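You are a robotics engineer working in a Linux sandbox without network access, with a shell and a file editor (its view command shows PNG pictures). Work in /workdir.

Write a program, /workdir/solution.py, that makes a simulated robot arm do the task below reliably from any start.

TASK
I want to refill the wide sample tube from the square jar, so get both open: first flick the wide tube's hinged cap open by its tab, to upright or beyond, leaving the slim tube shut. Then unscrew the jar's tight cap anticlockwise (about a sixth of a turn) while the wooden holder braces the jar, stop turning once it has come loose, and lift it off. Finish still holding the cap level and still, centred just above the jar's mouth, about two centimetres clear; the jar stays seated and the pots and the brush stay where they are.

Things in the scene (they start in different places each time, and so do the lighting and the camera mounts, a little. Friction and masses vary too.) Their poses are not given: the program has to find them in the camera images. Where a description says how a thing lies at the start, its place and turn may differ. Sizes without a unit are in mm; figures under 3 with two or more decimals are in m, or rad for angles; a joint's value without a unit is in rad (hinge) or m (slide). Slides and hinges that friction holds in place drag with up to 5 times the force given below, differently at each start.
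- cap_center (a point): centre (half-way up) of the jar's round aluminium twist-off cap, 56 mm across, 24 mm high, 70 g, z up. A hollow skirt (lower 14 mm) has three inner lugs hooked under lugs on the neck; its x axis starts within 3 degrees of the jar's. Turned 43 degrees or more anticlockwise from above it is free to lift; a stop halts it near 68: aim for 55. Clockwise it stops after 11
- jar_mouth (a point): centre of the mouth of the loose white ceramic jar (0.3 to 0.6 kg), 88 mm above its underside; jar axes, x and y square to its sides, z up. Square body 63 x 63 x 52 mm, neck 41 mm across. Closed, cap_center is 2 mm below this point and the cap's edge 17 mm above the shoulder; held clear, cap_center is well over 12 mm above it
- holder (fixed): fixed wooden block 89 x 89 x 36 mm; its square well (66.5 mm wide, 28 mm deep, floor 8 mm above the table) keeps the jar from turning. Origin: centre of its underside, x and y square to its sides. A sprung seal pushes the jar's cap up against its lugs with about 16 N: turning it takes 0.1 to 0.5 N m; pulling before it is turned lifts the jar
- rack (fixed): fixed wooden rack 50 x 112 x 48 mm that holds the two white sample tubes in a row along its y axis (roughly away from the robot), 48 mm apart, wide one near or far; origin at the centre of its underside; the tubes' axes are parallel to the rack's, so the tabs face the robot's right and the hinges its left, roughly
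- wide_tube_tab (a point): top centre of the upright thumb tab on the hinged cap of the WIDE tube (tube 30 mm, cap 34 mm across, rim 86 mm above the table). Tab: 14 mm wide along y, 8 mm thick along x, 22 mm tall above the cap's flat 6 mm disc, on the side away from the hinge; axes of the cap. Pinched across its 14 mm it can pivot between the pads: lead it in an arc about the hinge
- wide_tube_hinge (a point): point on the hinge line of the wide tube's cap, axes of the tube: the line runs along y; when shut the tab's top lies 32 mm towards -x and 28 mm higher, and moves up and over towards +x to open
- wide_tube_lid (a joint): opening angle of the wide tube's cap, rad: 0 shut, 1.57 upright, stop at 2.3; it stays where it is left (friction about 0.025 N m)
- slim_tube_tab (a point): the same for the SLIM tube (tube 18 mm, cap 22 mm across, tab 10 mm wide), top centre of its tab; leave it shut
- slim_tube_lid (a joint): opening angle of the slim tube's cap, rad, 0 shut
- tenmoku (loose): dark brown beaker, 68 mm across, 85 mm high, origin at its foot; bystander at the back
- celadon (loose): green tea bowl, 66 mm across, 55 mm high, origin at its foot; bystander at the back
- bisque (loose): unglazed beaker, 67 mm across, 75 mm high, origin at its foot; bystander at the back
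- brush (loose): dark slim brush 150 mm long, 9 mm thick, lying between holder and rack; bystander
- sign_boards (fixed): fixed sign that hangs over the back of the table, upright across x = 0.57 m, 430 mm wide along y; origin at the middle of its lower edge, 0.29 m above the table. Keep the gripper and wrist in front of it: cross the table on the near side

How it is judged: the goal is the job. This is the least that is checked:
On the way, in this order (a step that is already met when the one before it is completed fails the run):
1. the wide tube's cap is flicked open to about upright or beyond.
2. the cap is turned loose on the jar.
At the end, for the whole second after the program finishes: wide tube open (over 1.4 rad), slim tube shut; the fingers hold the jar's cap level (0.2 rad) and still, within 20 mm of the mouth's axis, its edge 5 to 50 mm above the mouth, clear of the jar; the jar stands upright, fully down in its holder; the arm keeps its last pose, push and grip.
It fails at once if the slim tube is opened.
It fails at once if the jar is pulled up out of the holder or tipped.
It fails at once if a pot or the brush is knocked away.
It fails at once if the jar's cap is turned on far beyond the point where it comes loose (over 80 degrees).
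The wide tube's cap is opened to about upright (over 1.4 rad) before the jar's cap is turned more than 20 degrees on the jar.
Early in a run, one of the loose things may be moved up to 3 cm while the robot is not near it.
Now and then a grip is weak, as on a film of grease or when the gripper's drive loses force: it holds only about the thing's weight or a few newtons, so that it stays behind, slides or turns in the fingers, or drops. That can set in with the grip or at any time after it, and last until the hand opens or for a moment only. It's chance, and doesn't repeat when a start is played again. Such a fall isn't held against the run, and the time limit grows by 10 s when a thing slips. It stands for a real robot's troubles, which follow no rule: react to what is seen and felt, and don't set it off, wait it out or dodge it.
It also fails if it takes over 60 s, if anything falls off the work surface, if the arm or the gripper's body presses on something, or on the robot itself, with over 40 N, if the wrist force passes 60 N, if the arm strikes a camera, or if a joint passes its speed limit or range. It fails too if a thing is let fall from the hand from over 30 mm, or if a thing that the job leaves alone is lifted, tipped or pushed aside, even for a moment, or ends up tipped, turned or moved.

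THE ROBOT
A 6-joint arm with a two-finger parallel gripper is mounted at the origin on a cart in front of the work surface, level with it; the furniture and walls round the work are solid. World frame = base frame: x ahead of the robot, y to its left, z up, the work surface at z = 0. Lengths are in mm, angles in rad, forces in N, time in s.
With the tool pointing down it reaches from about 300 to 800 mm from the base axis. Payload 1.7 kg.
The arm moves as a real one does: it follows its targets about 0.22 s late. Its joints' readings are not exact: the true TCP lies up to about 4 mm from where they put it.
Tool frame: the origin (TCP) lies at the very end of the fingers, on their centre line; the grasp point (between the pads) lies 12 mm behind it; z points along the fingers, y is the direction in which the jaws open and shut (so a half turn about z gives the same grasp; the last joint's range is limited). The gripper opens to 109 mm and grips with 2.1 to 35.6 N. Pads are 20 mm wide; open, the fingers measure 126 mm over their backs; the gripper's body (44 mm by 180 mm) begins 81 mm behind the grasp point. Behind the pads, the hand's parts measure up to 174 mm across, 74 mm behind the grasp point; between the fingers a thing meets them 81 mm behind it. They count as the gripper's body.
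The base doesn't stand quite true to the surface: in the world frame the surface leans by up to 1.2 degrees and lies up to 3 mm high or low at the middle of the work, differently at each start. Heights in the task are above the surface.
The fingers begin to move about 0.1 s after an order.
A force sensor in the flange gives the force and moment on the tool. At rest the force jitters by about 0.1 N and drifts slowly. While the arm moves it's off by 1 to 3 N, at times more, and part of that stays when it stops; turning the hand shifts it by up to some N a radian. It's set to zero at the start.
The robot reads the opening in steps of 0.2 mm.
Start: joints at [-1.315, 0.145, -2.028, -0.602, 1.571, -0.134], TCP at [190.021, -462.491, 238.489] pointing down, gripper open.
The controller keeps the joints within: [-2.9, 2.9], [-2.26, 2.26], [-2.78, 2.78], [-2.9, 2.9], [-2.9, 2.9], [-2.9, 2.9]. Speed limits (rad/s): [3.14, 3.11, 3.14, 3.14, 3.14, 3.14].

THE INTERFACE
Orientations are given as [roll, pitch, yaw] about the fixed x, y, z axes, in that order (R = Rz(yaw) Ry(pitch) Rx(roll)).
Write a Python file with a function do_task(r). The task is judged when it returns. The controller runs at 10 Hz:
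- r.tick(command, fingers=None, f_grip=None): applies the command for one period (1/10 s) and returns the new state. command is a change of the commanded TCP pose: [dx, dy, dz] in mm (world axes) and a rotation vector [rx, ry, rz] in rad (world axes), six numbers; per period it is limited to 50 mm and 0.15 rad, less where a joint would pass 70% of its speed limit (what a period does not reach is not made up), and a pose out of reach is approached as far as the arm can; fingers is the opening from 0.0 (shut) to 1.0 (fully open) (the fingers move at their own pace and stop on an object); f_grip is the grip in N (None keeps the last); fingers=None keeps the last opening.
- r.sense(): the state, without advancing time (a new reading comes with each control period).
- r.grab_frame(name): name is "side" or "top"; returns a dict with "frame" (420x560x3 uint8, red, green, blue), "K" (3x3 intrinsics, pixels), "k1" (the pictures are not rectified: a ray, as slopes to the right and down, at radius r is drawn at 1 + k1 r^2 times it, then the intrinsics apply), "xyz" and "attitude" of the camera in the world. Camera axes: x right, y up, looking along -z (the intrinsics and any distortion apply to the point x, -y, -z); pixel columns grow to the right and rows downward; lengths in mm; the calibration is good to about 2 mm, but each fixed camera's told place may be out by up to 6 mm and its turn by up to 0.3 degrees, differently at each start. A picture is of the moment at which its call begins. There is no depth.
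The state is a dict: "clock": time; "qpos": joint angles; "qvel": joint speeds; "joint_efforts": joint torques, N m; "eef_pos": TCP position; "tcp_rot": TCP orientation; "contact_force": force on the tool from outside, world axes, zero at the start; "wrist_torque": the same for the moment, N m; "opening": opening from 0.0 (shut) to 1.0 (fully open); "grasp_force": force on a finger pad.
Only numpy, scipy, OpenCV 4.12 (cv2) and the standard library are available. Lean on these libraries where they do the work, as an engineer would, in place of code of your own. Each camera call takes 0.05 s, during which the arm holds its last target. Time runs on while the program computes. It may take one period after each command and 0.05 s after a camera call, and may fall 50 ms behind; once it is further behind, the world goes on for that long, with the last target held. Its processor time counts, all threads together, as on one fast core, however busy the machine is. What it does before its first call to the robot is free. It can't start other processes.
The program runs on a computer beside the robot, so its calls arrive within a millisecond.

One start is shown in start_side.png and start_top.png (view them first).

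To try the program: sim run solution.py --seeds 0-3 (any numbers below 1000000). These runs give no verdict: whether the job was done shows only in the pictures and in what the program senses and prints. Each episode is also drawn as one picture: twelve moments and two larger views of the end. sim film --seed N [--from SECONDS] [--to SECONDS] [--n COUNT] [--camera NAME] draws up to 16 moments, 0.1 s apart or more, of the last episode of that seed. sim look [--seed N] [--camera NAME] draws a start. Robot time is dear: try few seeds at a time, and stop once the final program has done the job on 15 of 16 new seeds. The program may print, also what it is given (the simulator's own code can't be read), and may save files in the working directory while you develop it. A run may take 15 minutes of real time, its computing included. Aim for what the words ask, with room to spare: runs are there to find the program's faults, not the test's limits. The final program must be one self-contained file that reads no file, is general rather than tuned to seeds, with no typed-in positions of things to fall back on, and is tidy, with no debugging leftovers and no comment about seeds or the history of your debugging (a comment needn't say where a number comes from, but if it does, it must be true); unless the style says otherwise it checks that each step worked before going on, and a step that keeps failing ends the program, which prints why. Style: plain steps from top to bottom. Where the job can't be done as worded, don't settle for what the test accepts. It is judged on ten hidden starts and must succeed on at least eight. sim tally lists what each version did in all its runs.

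```bash
cd /workdir; ls -la; sim --help; nproc; python3 -V
```

View /workdir/start_side.png

View /workdir/start_top.png

```text
total 788
drwxr-xr-x  3 agent agent   4096 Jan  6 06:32 .
drwxr-xr-x 23 root  root    4096 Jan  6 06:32 ..
drwxr-xr-x  2 agent agent   4096 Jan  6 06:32 pics
-rw-r--r--  1 agent agent 400655 Jan  1  1970 start_side.png
-rw-r--r--  1 agent agent 393124 Jan  1  1970 start_top.png
usage: sim [-h] {run,look,film,tally} ...

positional arguments:
  {run,look,film,tally}

options:
  -h, --help            show this help message and exit
4
Python 3.13.15
```

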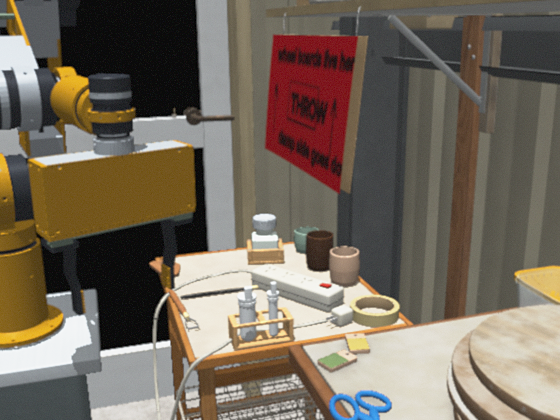

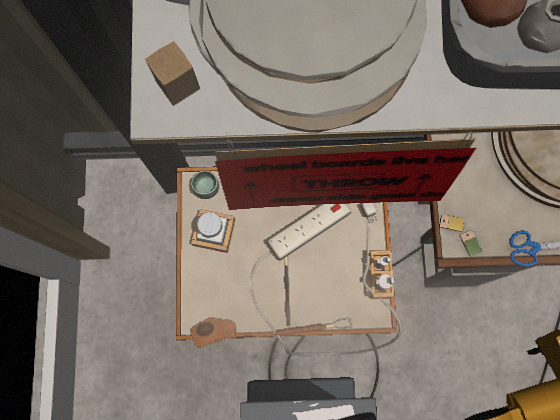

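```bash
cd /workdir; for c in run look film tally; do sim $c --help; done; ls pics
cat > grab.py <<'E'
import numpy as np, pickle, time
def do_task(r):
    s=r.sense(); print(s)
    out={}
    for n in ("side","top"):
        fs=[r.grab_frame(n) for _ in range(4)]
        print({k:v for k,v in fs[0].items() if k!="frame"})
        out[n]=fs
    pickle.dump(out,open("d_%d.pkl"%int(time.time()*1000),"wb"))
E
time sim run grab.py --seeds 0-1; ls . pics
```

```text
usage: sim run [-h] [--seeds SEEDS] [--film] program

positional arguments:
  program

options:
  -h, --help     show this help message and exit
  --seeds SEEDS
  --film
usage: sim look [-h] [--seed SEED] [--camera CAMERA]

options:
  -h, --help       show this help message and exit
  --seed SEED
  --camera CAMERA
usage: sim film [-h] [--seed SEED] [--from START] [--to STOP] [--n N]
                [--camera CAMERA]

options:
  -h, --help       show this help message and exit
  --seed SEED
  --from START
  --to STOP
  --n N
  --camera CAMERA
usage: sim tally [-h] [program]

positional arguments:
  program

options:
  -h, --help  show this help message and exit
seed 0: ran (1.7 s)
  peaks (forces smoothed over 0.04 s; joint_speed as a share of its limit): {'wrist_N': 0.01, 'joint_speed': 0.0}
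  printed:
    {'clock': 0.0, 'qpos': array([-1.31501329,  0.14557973, -2.02910179, -0.60192094,  1.57080182,
           -0.13404174]), 'qvel': array([ 4.40763495e-04, -2.76797199e-04, -5.73220888e-04, -1.23554715e-03,
           -1.39841439e-03, -5.84117784e-05]), 'joint_efforts': array([-9.36067312e-02, -1.69618459e+01,  1.30647025e+01, -3.18792028e+00,
           -3.80531541e-03,  3.47838267e-03]), 'eef_pos': array([ 189.8994281 , -462.04941599,  237.67568832]), 'tcp_rot': array([-3.14132470e+00,  1.94590221e-03, -1.18097130e+00]), 'contact_force': array([0., 0., 0.]), 'wrist_torque': array([-4.84563439e-05, -6.81796240e-04,  4.12425636e-04]), 'grasp_force': 0.0, 'opening': 1.0003401360544217}
    {'K': array([[621.73135314,   0.        , 282.03779999],
           [  0.        , 621.73135314, 211.72826009],
           [  0.        ,   0.        ,   1.        ]]), 'k1': -0.04487472768745158, 'xyz': array([  170.14324391, -1174.54154269,   523.15771845]), 'attitude': array([ 1.30987983,  0.0264015 , -0.30079957])}
    {'K': array([[602.08970644,   0.        , 282.91025872],
           [  0.        , 602.08970644, 214.60539845],
           [  0.        ,   0.        ,   1.        ]]), 'k1': 0.05822654580463448, 'xyz': array([ 282.04681707,   51.28126843, 1469.24126922]), 'attitude': array([ 0.2080167 ,  0.01003904, -1.57521763])}
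seed 1: ran (1.7 s)
  peaks (forces smoothed over 0.04 s; joint_speed as a share of its limit): {'wrist_N': 0.01, 'joint_speed': 0.0}
  printed:
    {'clock': 0.0, 'qpos': array([-1.31500443,  0.14560482, -2.02911404, -0.60194049,  1.57079546,
           -0.13399018]), 'qvel': array([-0.0002151 ,  0.00013161, -0.00124195, -0.00025979,  0.00084802,
            0.0007737 ]), 'joint_efforts': array([ 2.79097996e-01, -1.71411722e+01,  1.29976416e+01, -3.18066840e+00,
            2.12298205e-02,  8.15363523e-03]), 'eef_pos': array([ 189.90183755, -462.04692434,  237.66182172]), 'tcp_rot': array([-3.14132874e+00,  1.96439246e-03, -1.18101399e+00]), 'contact_force': array([0., 0., 0.]), 'wrist_torque': array([0.00790241, 0.00526797, 0.00297771]), 'grasp_force': 0.0, 'opening': 1.0003401360544217}
    {'K': array([[621.73135314,   0.        , 282.03779999],
           [  0.        , 621.73135314, 211.72826009],
           [  0.        ,   0.        ,   1.        ]]), 'k1': -0.04487472768745158, 'xyz': array([  196.8380037 , -1163.03644817,   564.14714064]), 'attitude': array([ 1.25960153,  0.02636965, -0.28837606])}
    {'K': array([[602.08970644,   0.        , 282.91025872],
           [  0.        , 602.08970644, 214.60539845],
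           [  0.        ,   0.        ,   1.        ]]), 'k1': 0.05822654580463448, 'xyz': array([ 305.5569271 ,   58.54826306, 1465.87232122]), 'attitude': array([ 0.16747886, -0.00472027, -1.58972919])}
2 run
.:
d_1799217152017.pkl
d_1799217152123.pkl
grab.py
pics
start_side.png
start_top.png

pics:

real	0m7.166s
user	0m0.026s
sys	0m0.000s
```

```bash
cd /workdir; rm d_*.pkl; mkdir -p data
cat > grab.py <<'E'
import numpy as np, pickle, time, os
def do_task(r):
    out={}
    for n in ("side","top"):
        out[n]=[r.grab_frame(n) for _ in range(4)]
    name="data/s_%d.pkl"%int(out["side"][0]["xyz"][0]*1000)
    print(name)
    pickle.dump(out,open(name,"wb"))
E
sim run grab.py --seeds 0-11 > g.log; grep -E "^seed|data/" g.log | paste - - | awk '{gsub(":","",$2); print "mv "$NF" data/seed"$2".pkl"}' | sh; ls data pics; python3 -c "import cv2,scipy,matplotlib"
cat > mont.py <<'E'
import pickle,cv2,numpy as np
for n in ("top","side"):
  ims=[]
  for s in range(12):
    d=pickle.load(open(f"data/seed{s}.pkl","rb"))
    im=np.mean([f["frame"] for f in d[n]],0).astype(np.uint8)[...,::-1]
    im=im[140:370,150:430] if n=="top" else im[170:400,140:420]
    ims.append(cv2.resize(im,None,fx=1.75,fy=1.75,interpolation=cv2.INTER_CUBIC))
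  cv2.imwrite(f"m_{n}.png",np.vstack([np.hstack(ims[i:i+4]) for i in (0,4,8)]))
E
python3 mont.py
```

View /workdir/m_top.png

View /workdir/m_side.png

```text
data:
seed0.pkl
seed1.pkl
seed10.pkl
seed11.pkl
seed2.pkl
seed3.pkl
seed4.pkl
seed5.pkl
seed6.pkl
seed7.pkl
seed8.pkl
seed9.pkl

pics:
Traceback (most recent call last):
  File "<string>", line 1, in <module>
    import cv2,scipy,matplotlib
ModuleNotFoundError: No module named 'matplotlib'
```

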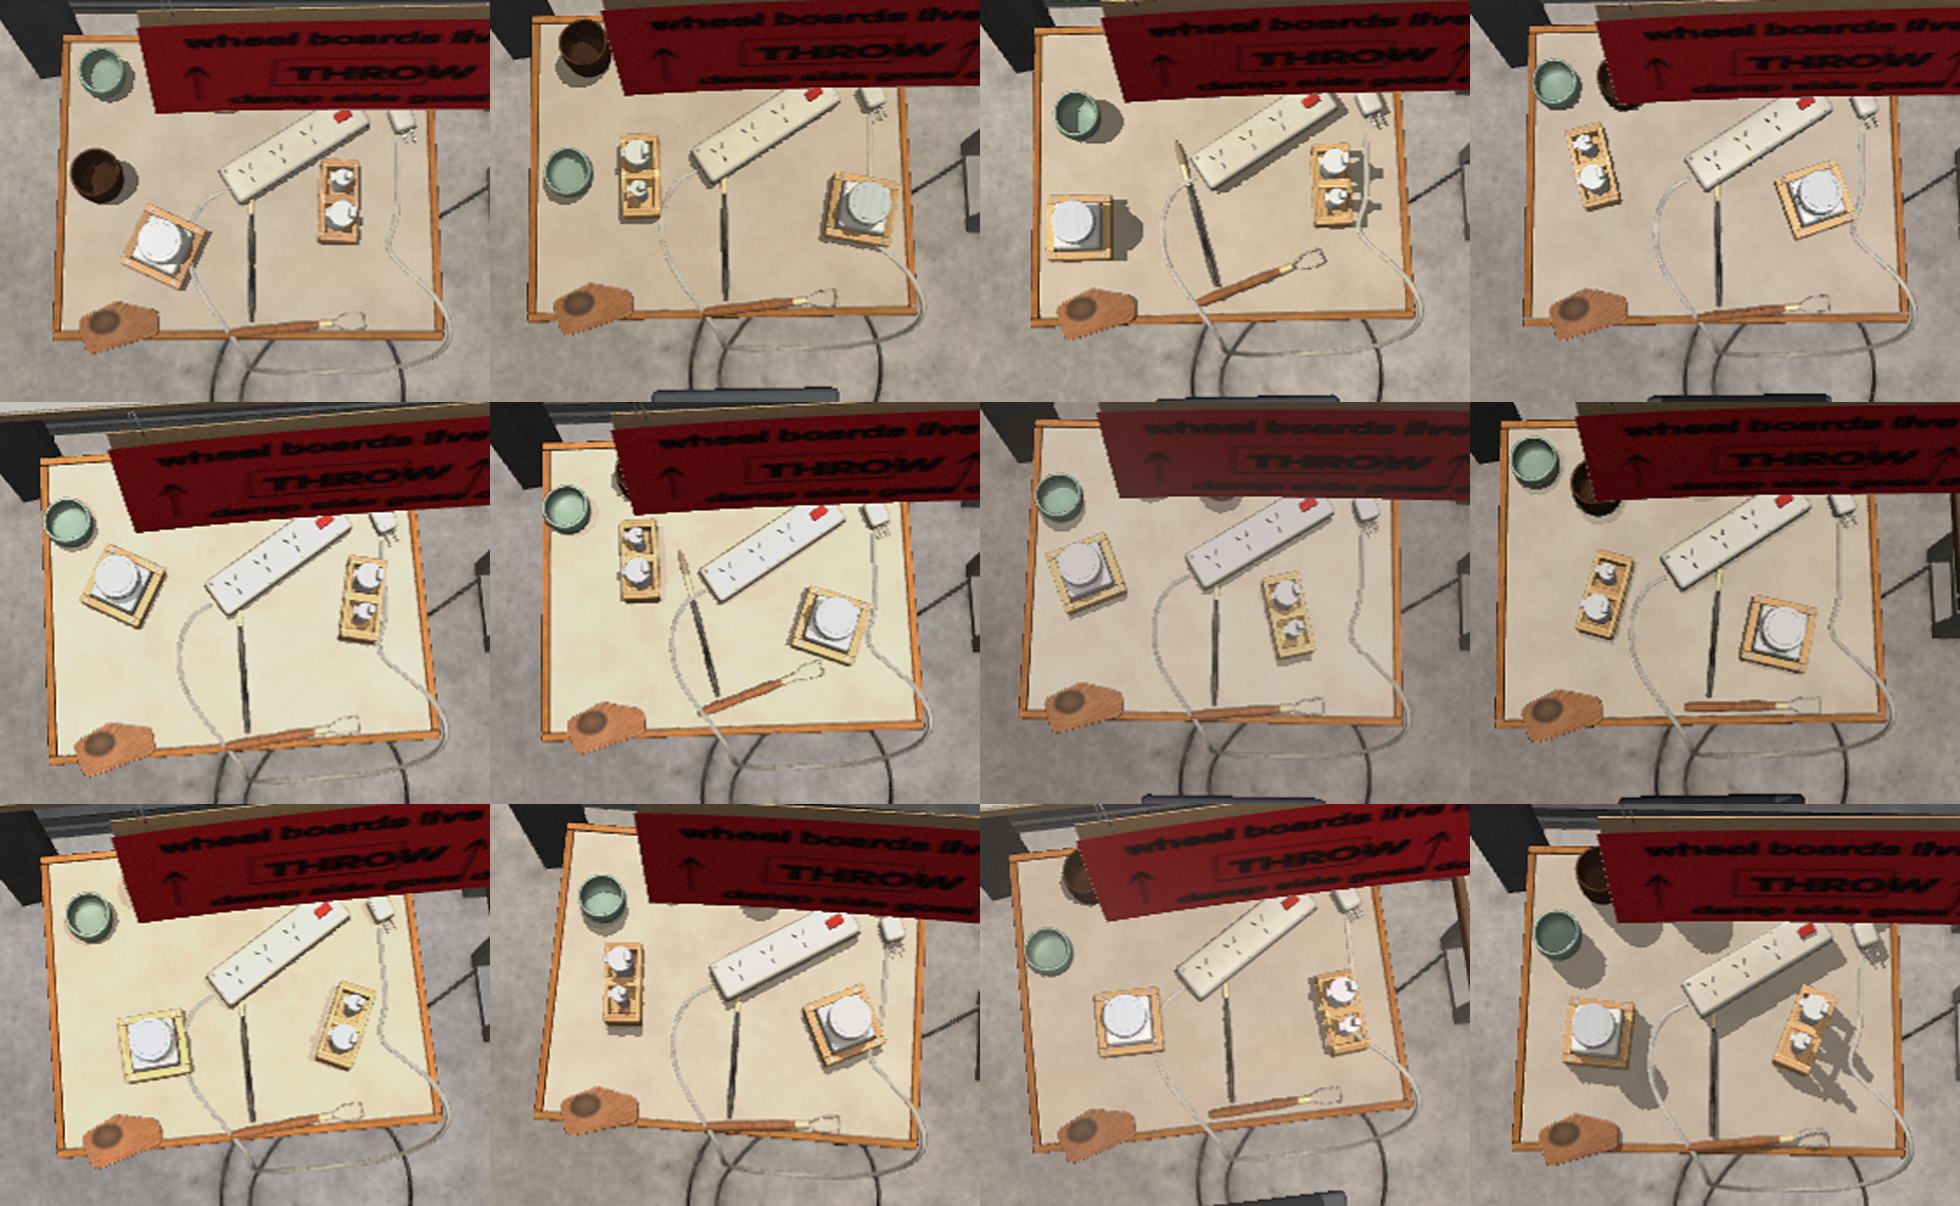

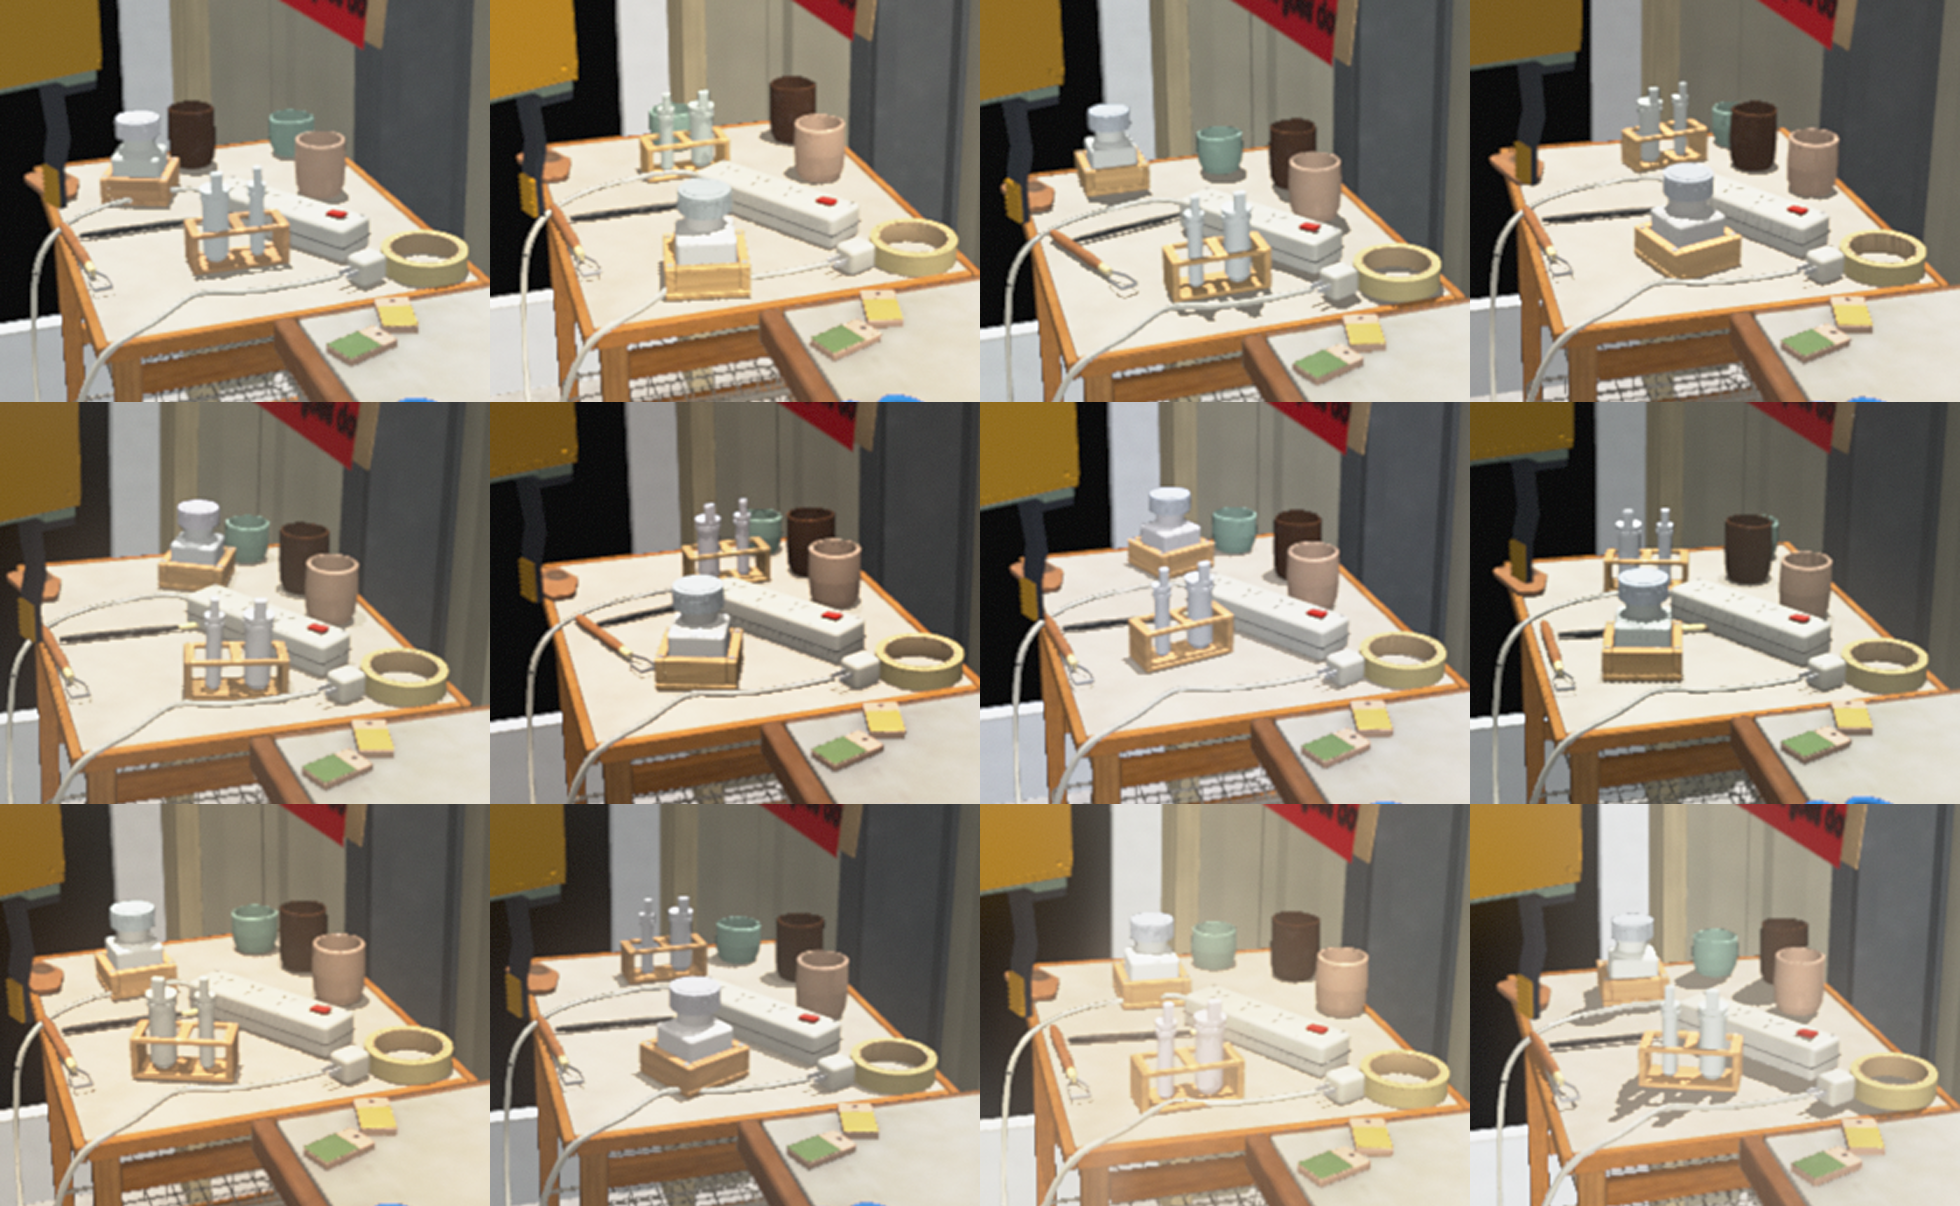

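```bash
cd /workdir; cat > cam.py <<'E'
import numpy as np, cv2, pickle
from scipy.spatial.transform import Rotation as Rot
class Cam:
    def __init__(s,fs):
        f=fs[0]; s.im=np.mean([g["frame"] for g in fs],0).astype(np.float32)
        s.K,s.k1,s.p=f["K"],f["k1"],np.array(f["xyz"]); s.R=Rot.from_euler("xyz",f["attitude"]).as_matrix()
    def proj(s,P):
        c=(np.asarray(P,float)-s.p)@s.R
        u=np.stack([c[...,0],-c[...,1]],-1)/-c[...,2:3]
        u=u*(1+s.k1*(u**2).sum(-1,keepdims=True))
        return u*[s.K[0,0],s.K[1,1]]+s.K[:2,2]
    def ortho(s,z,x0=250,x1=600,y0=-350,y1=350,d=1.):
        X,Y=np.meshgrid(np.arange(x1,x0,-d),np.arange(y1,y0,-d),indexing="ij")
        uv=s.proj(np.stack([X,Y,X*0+z],-1)).astype(np.float32)
        return cv2.remap(s.im,uv[...,0],uv[...,1],cv2.INTER_CUBIC)
def load(s):
    d=pickle.load(open(f"data/seed{s}.pkl","rb")); return Cam(d["top"]),Cam(d["side"])
E
python3 - <<'E'
from cam import *
t=[];c=[]
for s in range(12):
    T,S=load(s); o=T.ortho(60); t.append(o[...,::-1].clip(0,255).astype(np.uint8))
    f=(o[...,0]-o[...,2])/(o.sum(-1)+30); c.append(np.clip(f*900+40,0,255).astype(np.uint8))
cv2.imwrite("a.png",np.vstack([np.hstack(t[i:i+3]) for i in (0,3,6,9)]))
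cv2.imwrite("b.png",np.vstack([np.hstack(c[i:i+3]) for i in (0,3,6,9)]))
T,S=load(2)
a=cv2.resize(S.im[220:360,185:325,::-1],None,fx=7,fy=7,interpolation=cv2.INTER_CUBIC)
b=cv2.resize(T.im[205:285,320:400,::-1],(980,980),interpolation=cv2.INTER_CUBIC)
cv2.imwrite("c.png",np.hstack([a,b]).clip(0,255).astype(np.uint8))
E
```

View /workdir/a.png

View /workdir/b.png

View /workdir/c.png

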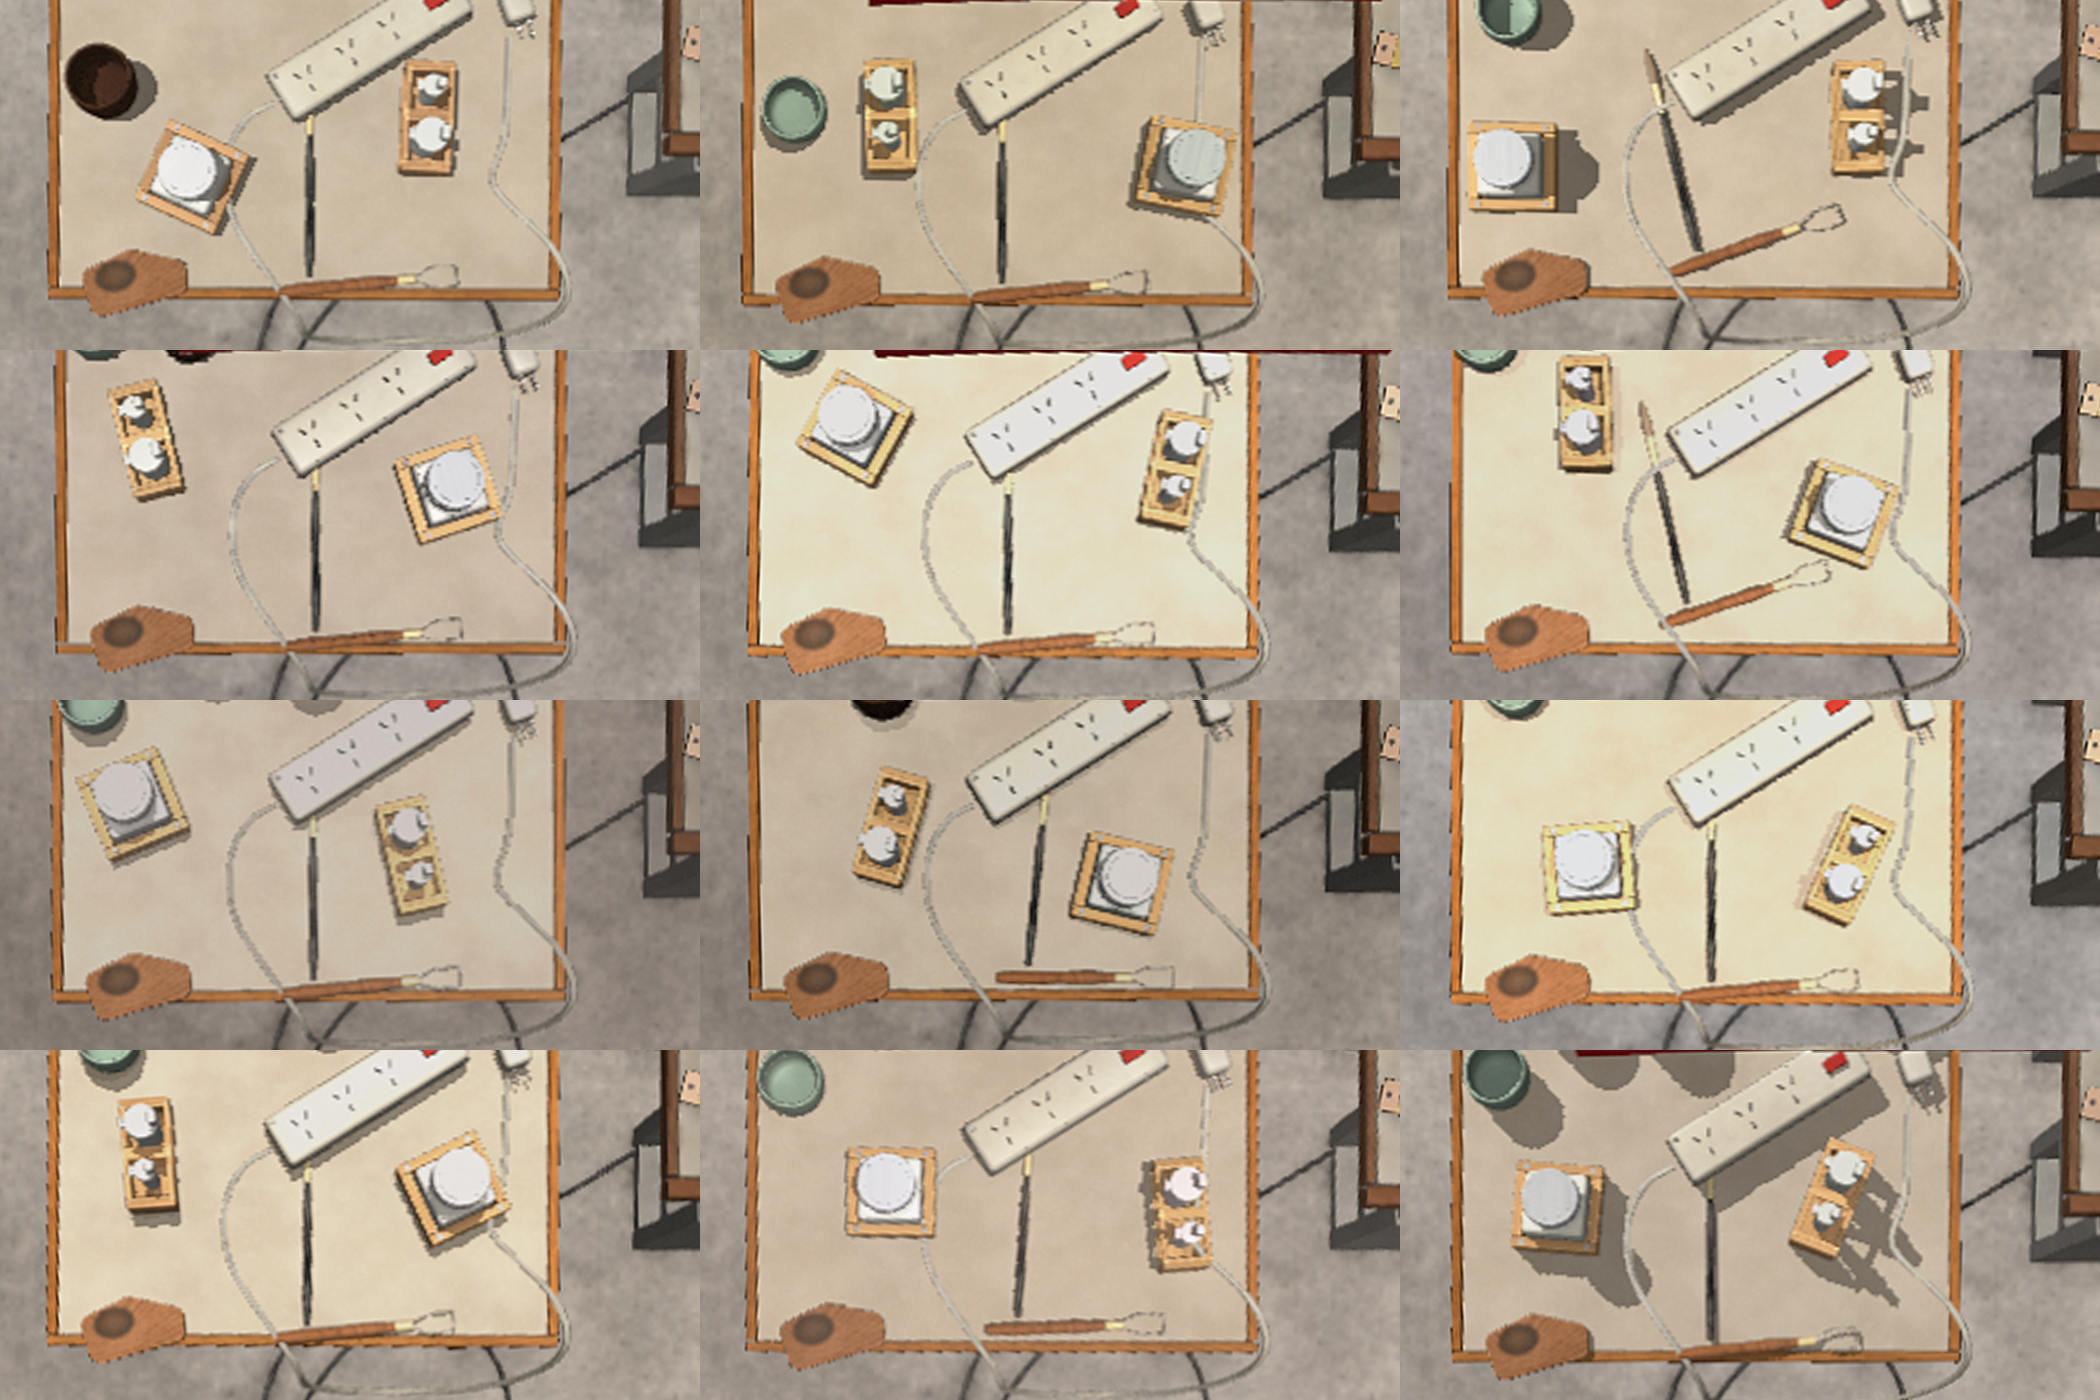

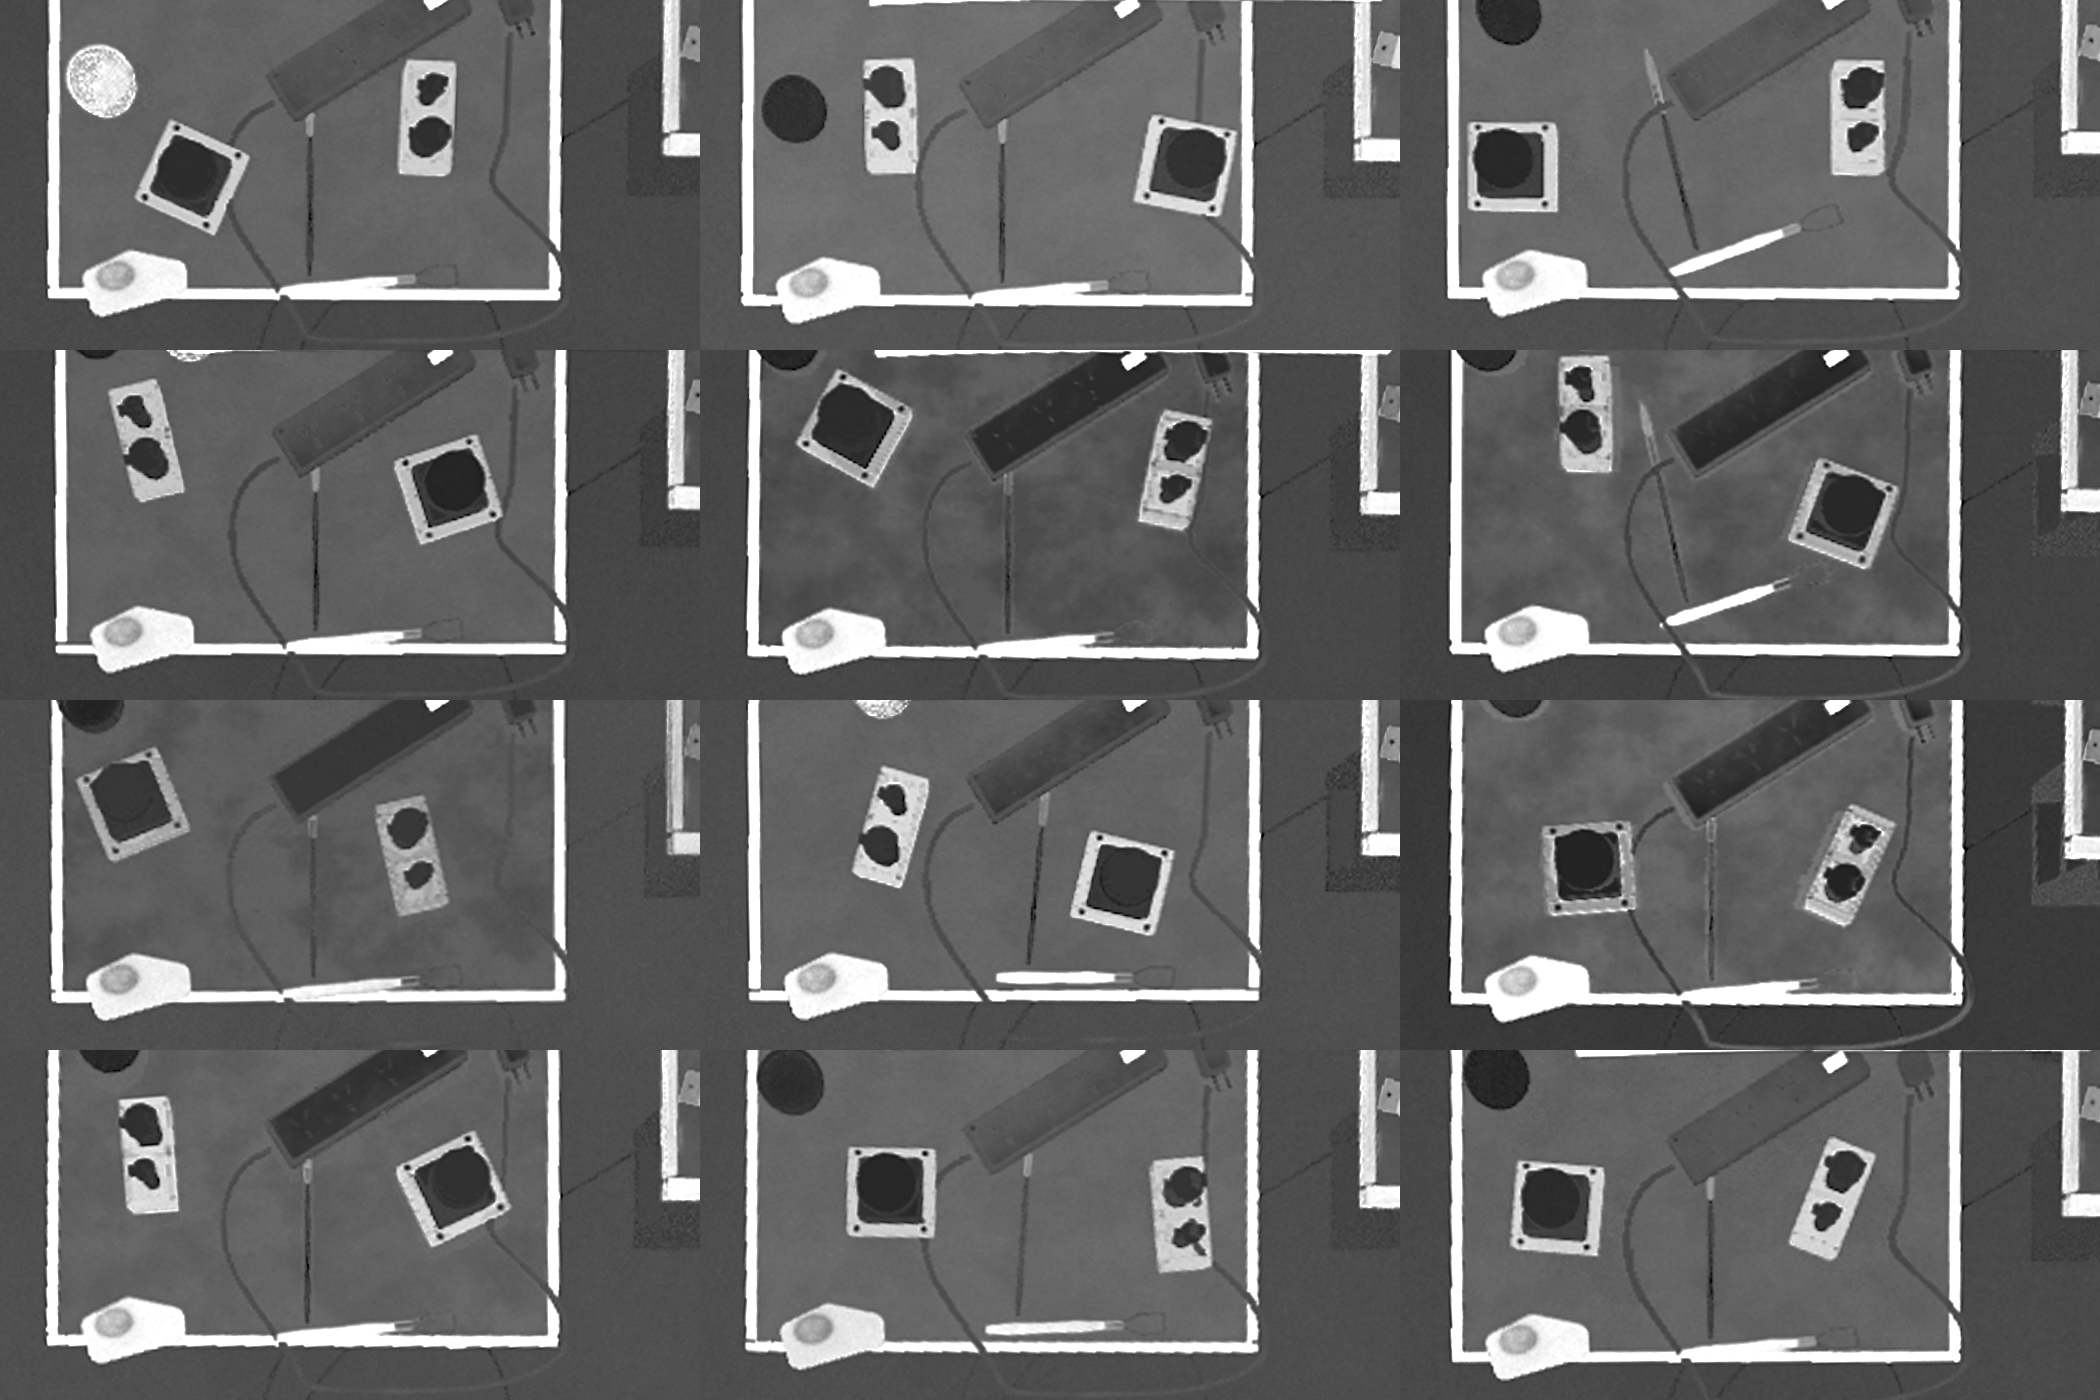

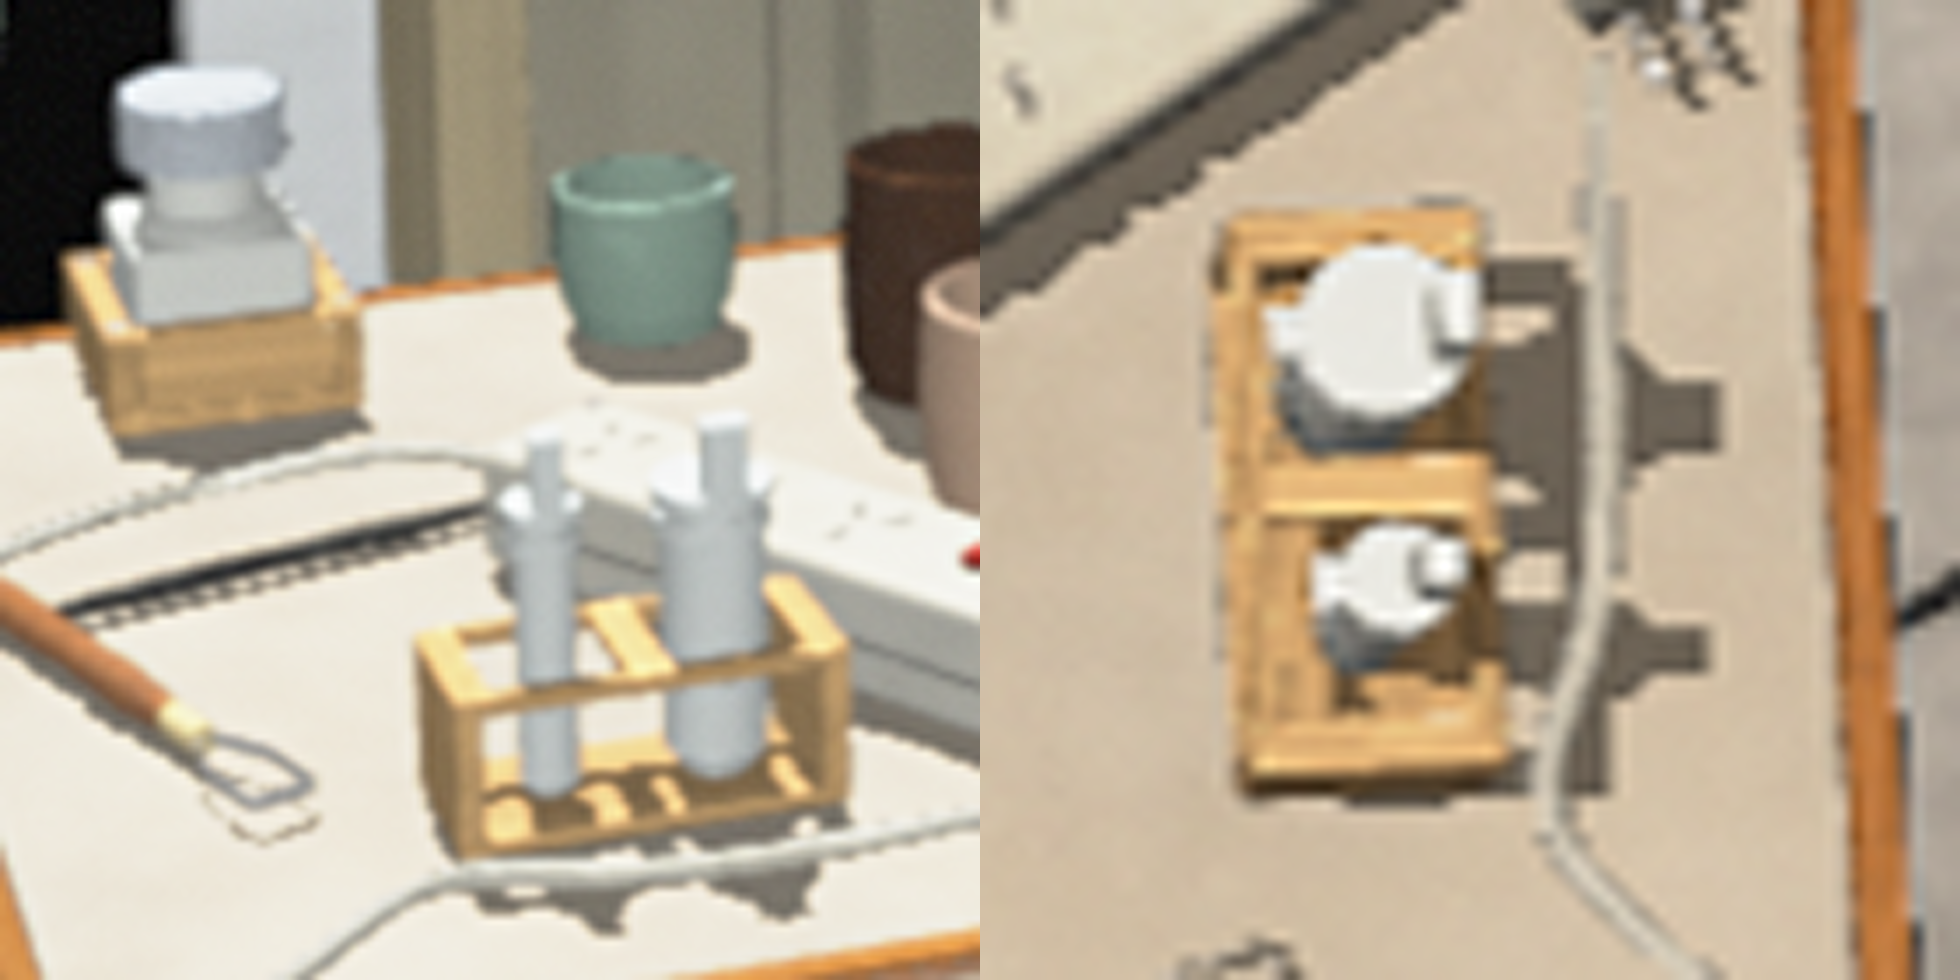

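```bash
cd /workdir; python3 - <<'E'
from cam import *
T,S=load(2)
k=3
im=cv2.resize(S.im[...,::-1],None,fx=k,fy=k,interpolation=cv2.INTER_CUBIC).clip(0,255).astype(np.uint8)
def line(im,C,a,b,col=(0,255,0)):
    p=(C.proj([a,b])+.5)*k-.5; cv2.line(im,tuple(p[0].round().astype(int)),tuple(p[1].round().astype(int)),col,1)
R=Rot.from_euler("xyz",[-3.1413,0.002,-1.181]).as_matrix(); p=np.array([189.9,-462,237.7])
for h in (0,93,150,175,200,250,300):
    w=90 if h<=200 else 30
    line(im,S,p+R@[22*(h>0),-w,-h],p+R@[22*(h>0),w,-h])
    q=(S.proj(p+R@[22*(h>0),w,-h])*k).astype(int); cv2.putText(im,str(h),tuple(q),0,.6,(0,255,0),1)
it=cv2.resize(T.im[...,::-1],None,fx=k,fy=k,interpolation=cv2.INTER_CUBIC).clip(0,255).astype(np.uint8)
for I,C in((im,S),(it,T)):
    line(I,C,[570,-275,290],[570,155,290]); line(I,C,[570,-275,290],[570,-275,500]);line(I,C,[570,155,290],[570,155,500])
cv2.imwrite("a.png",im);cv2.imwrite("b.png",it)
E
```

View /workdir/a.png

View /workdir/b.png

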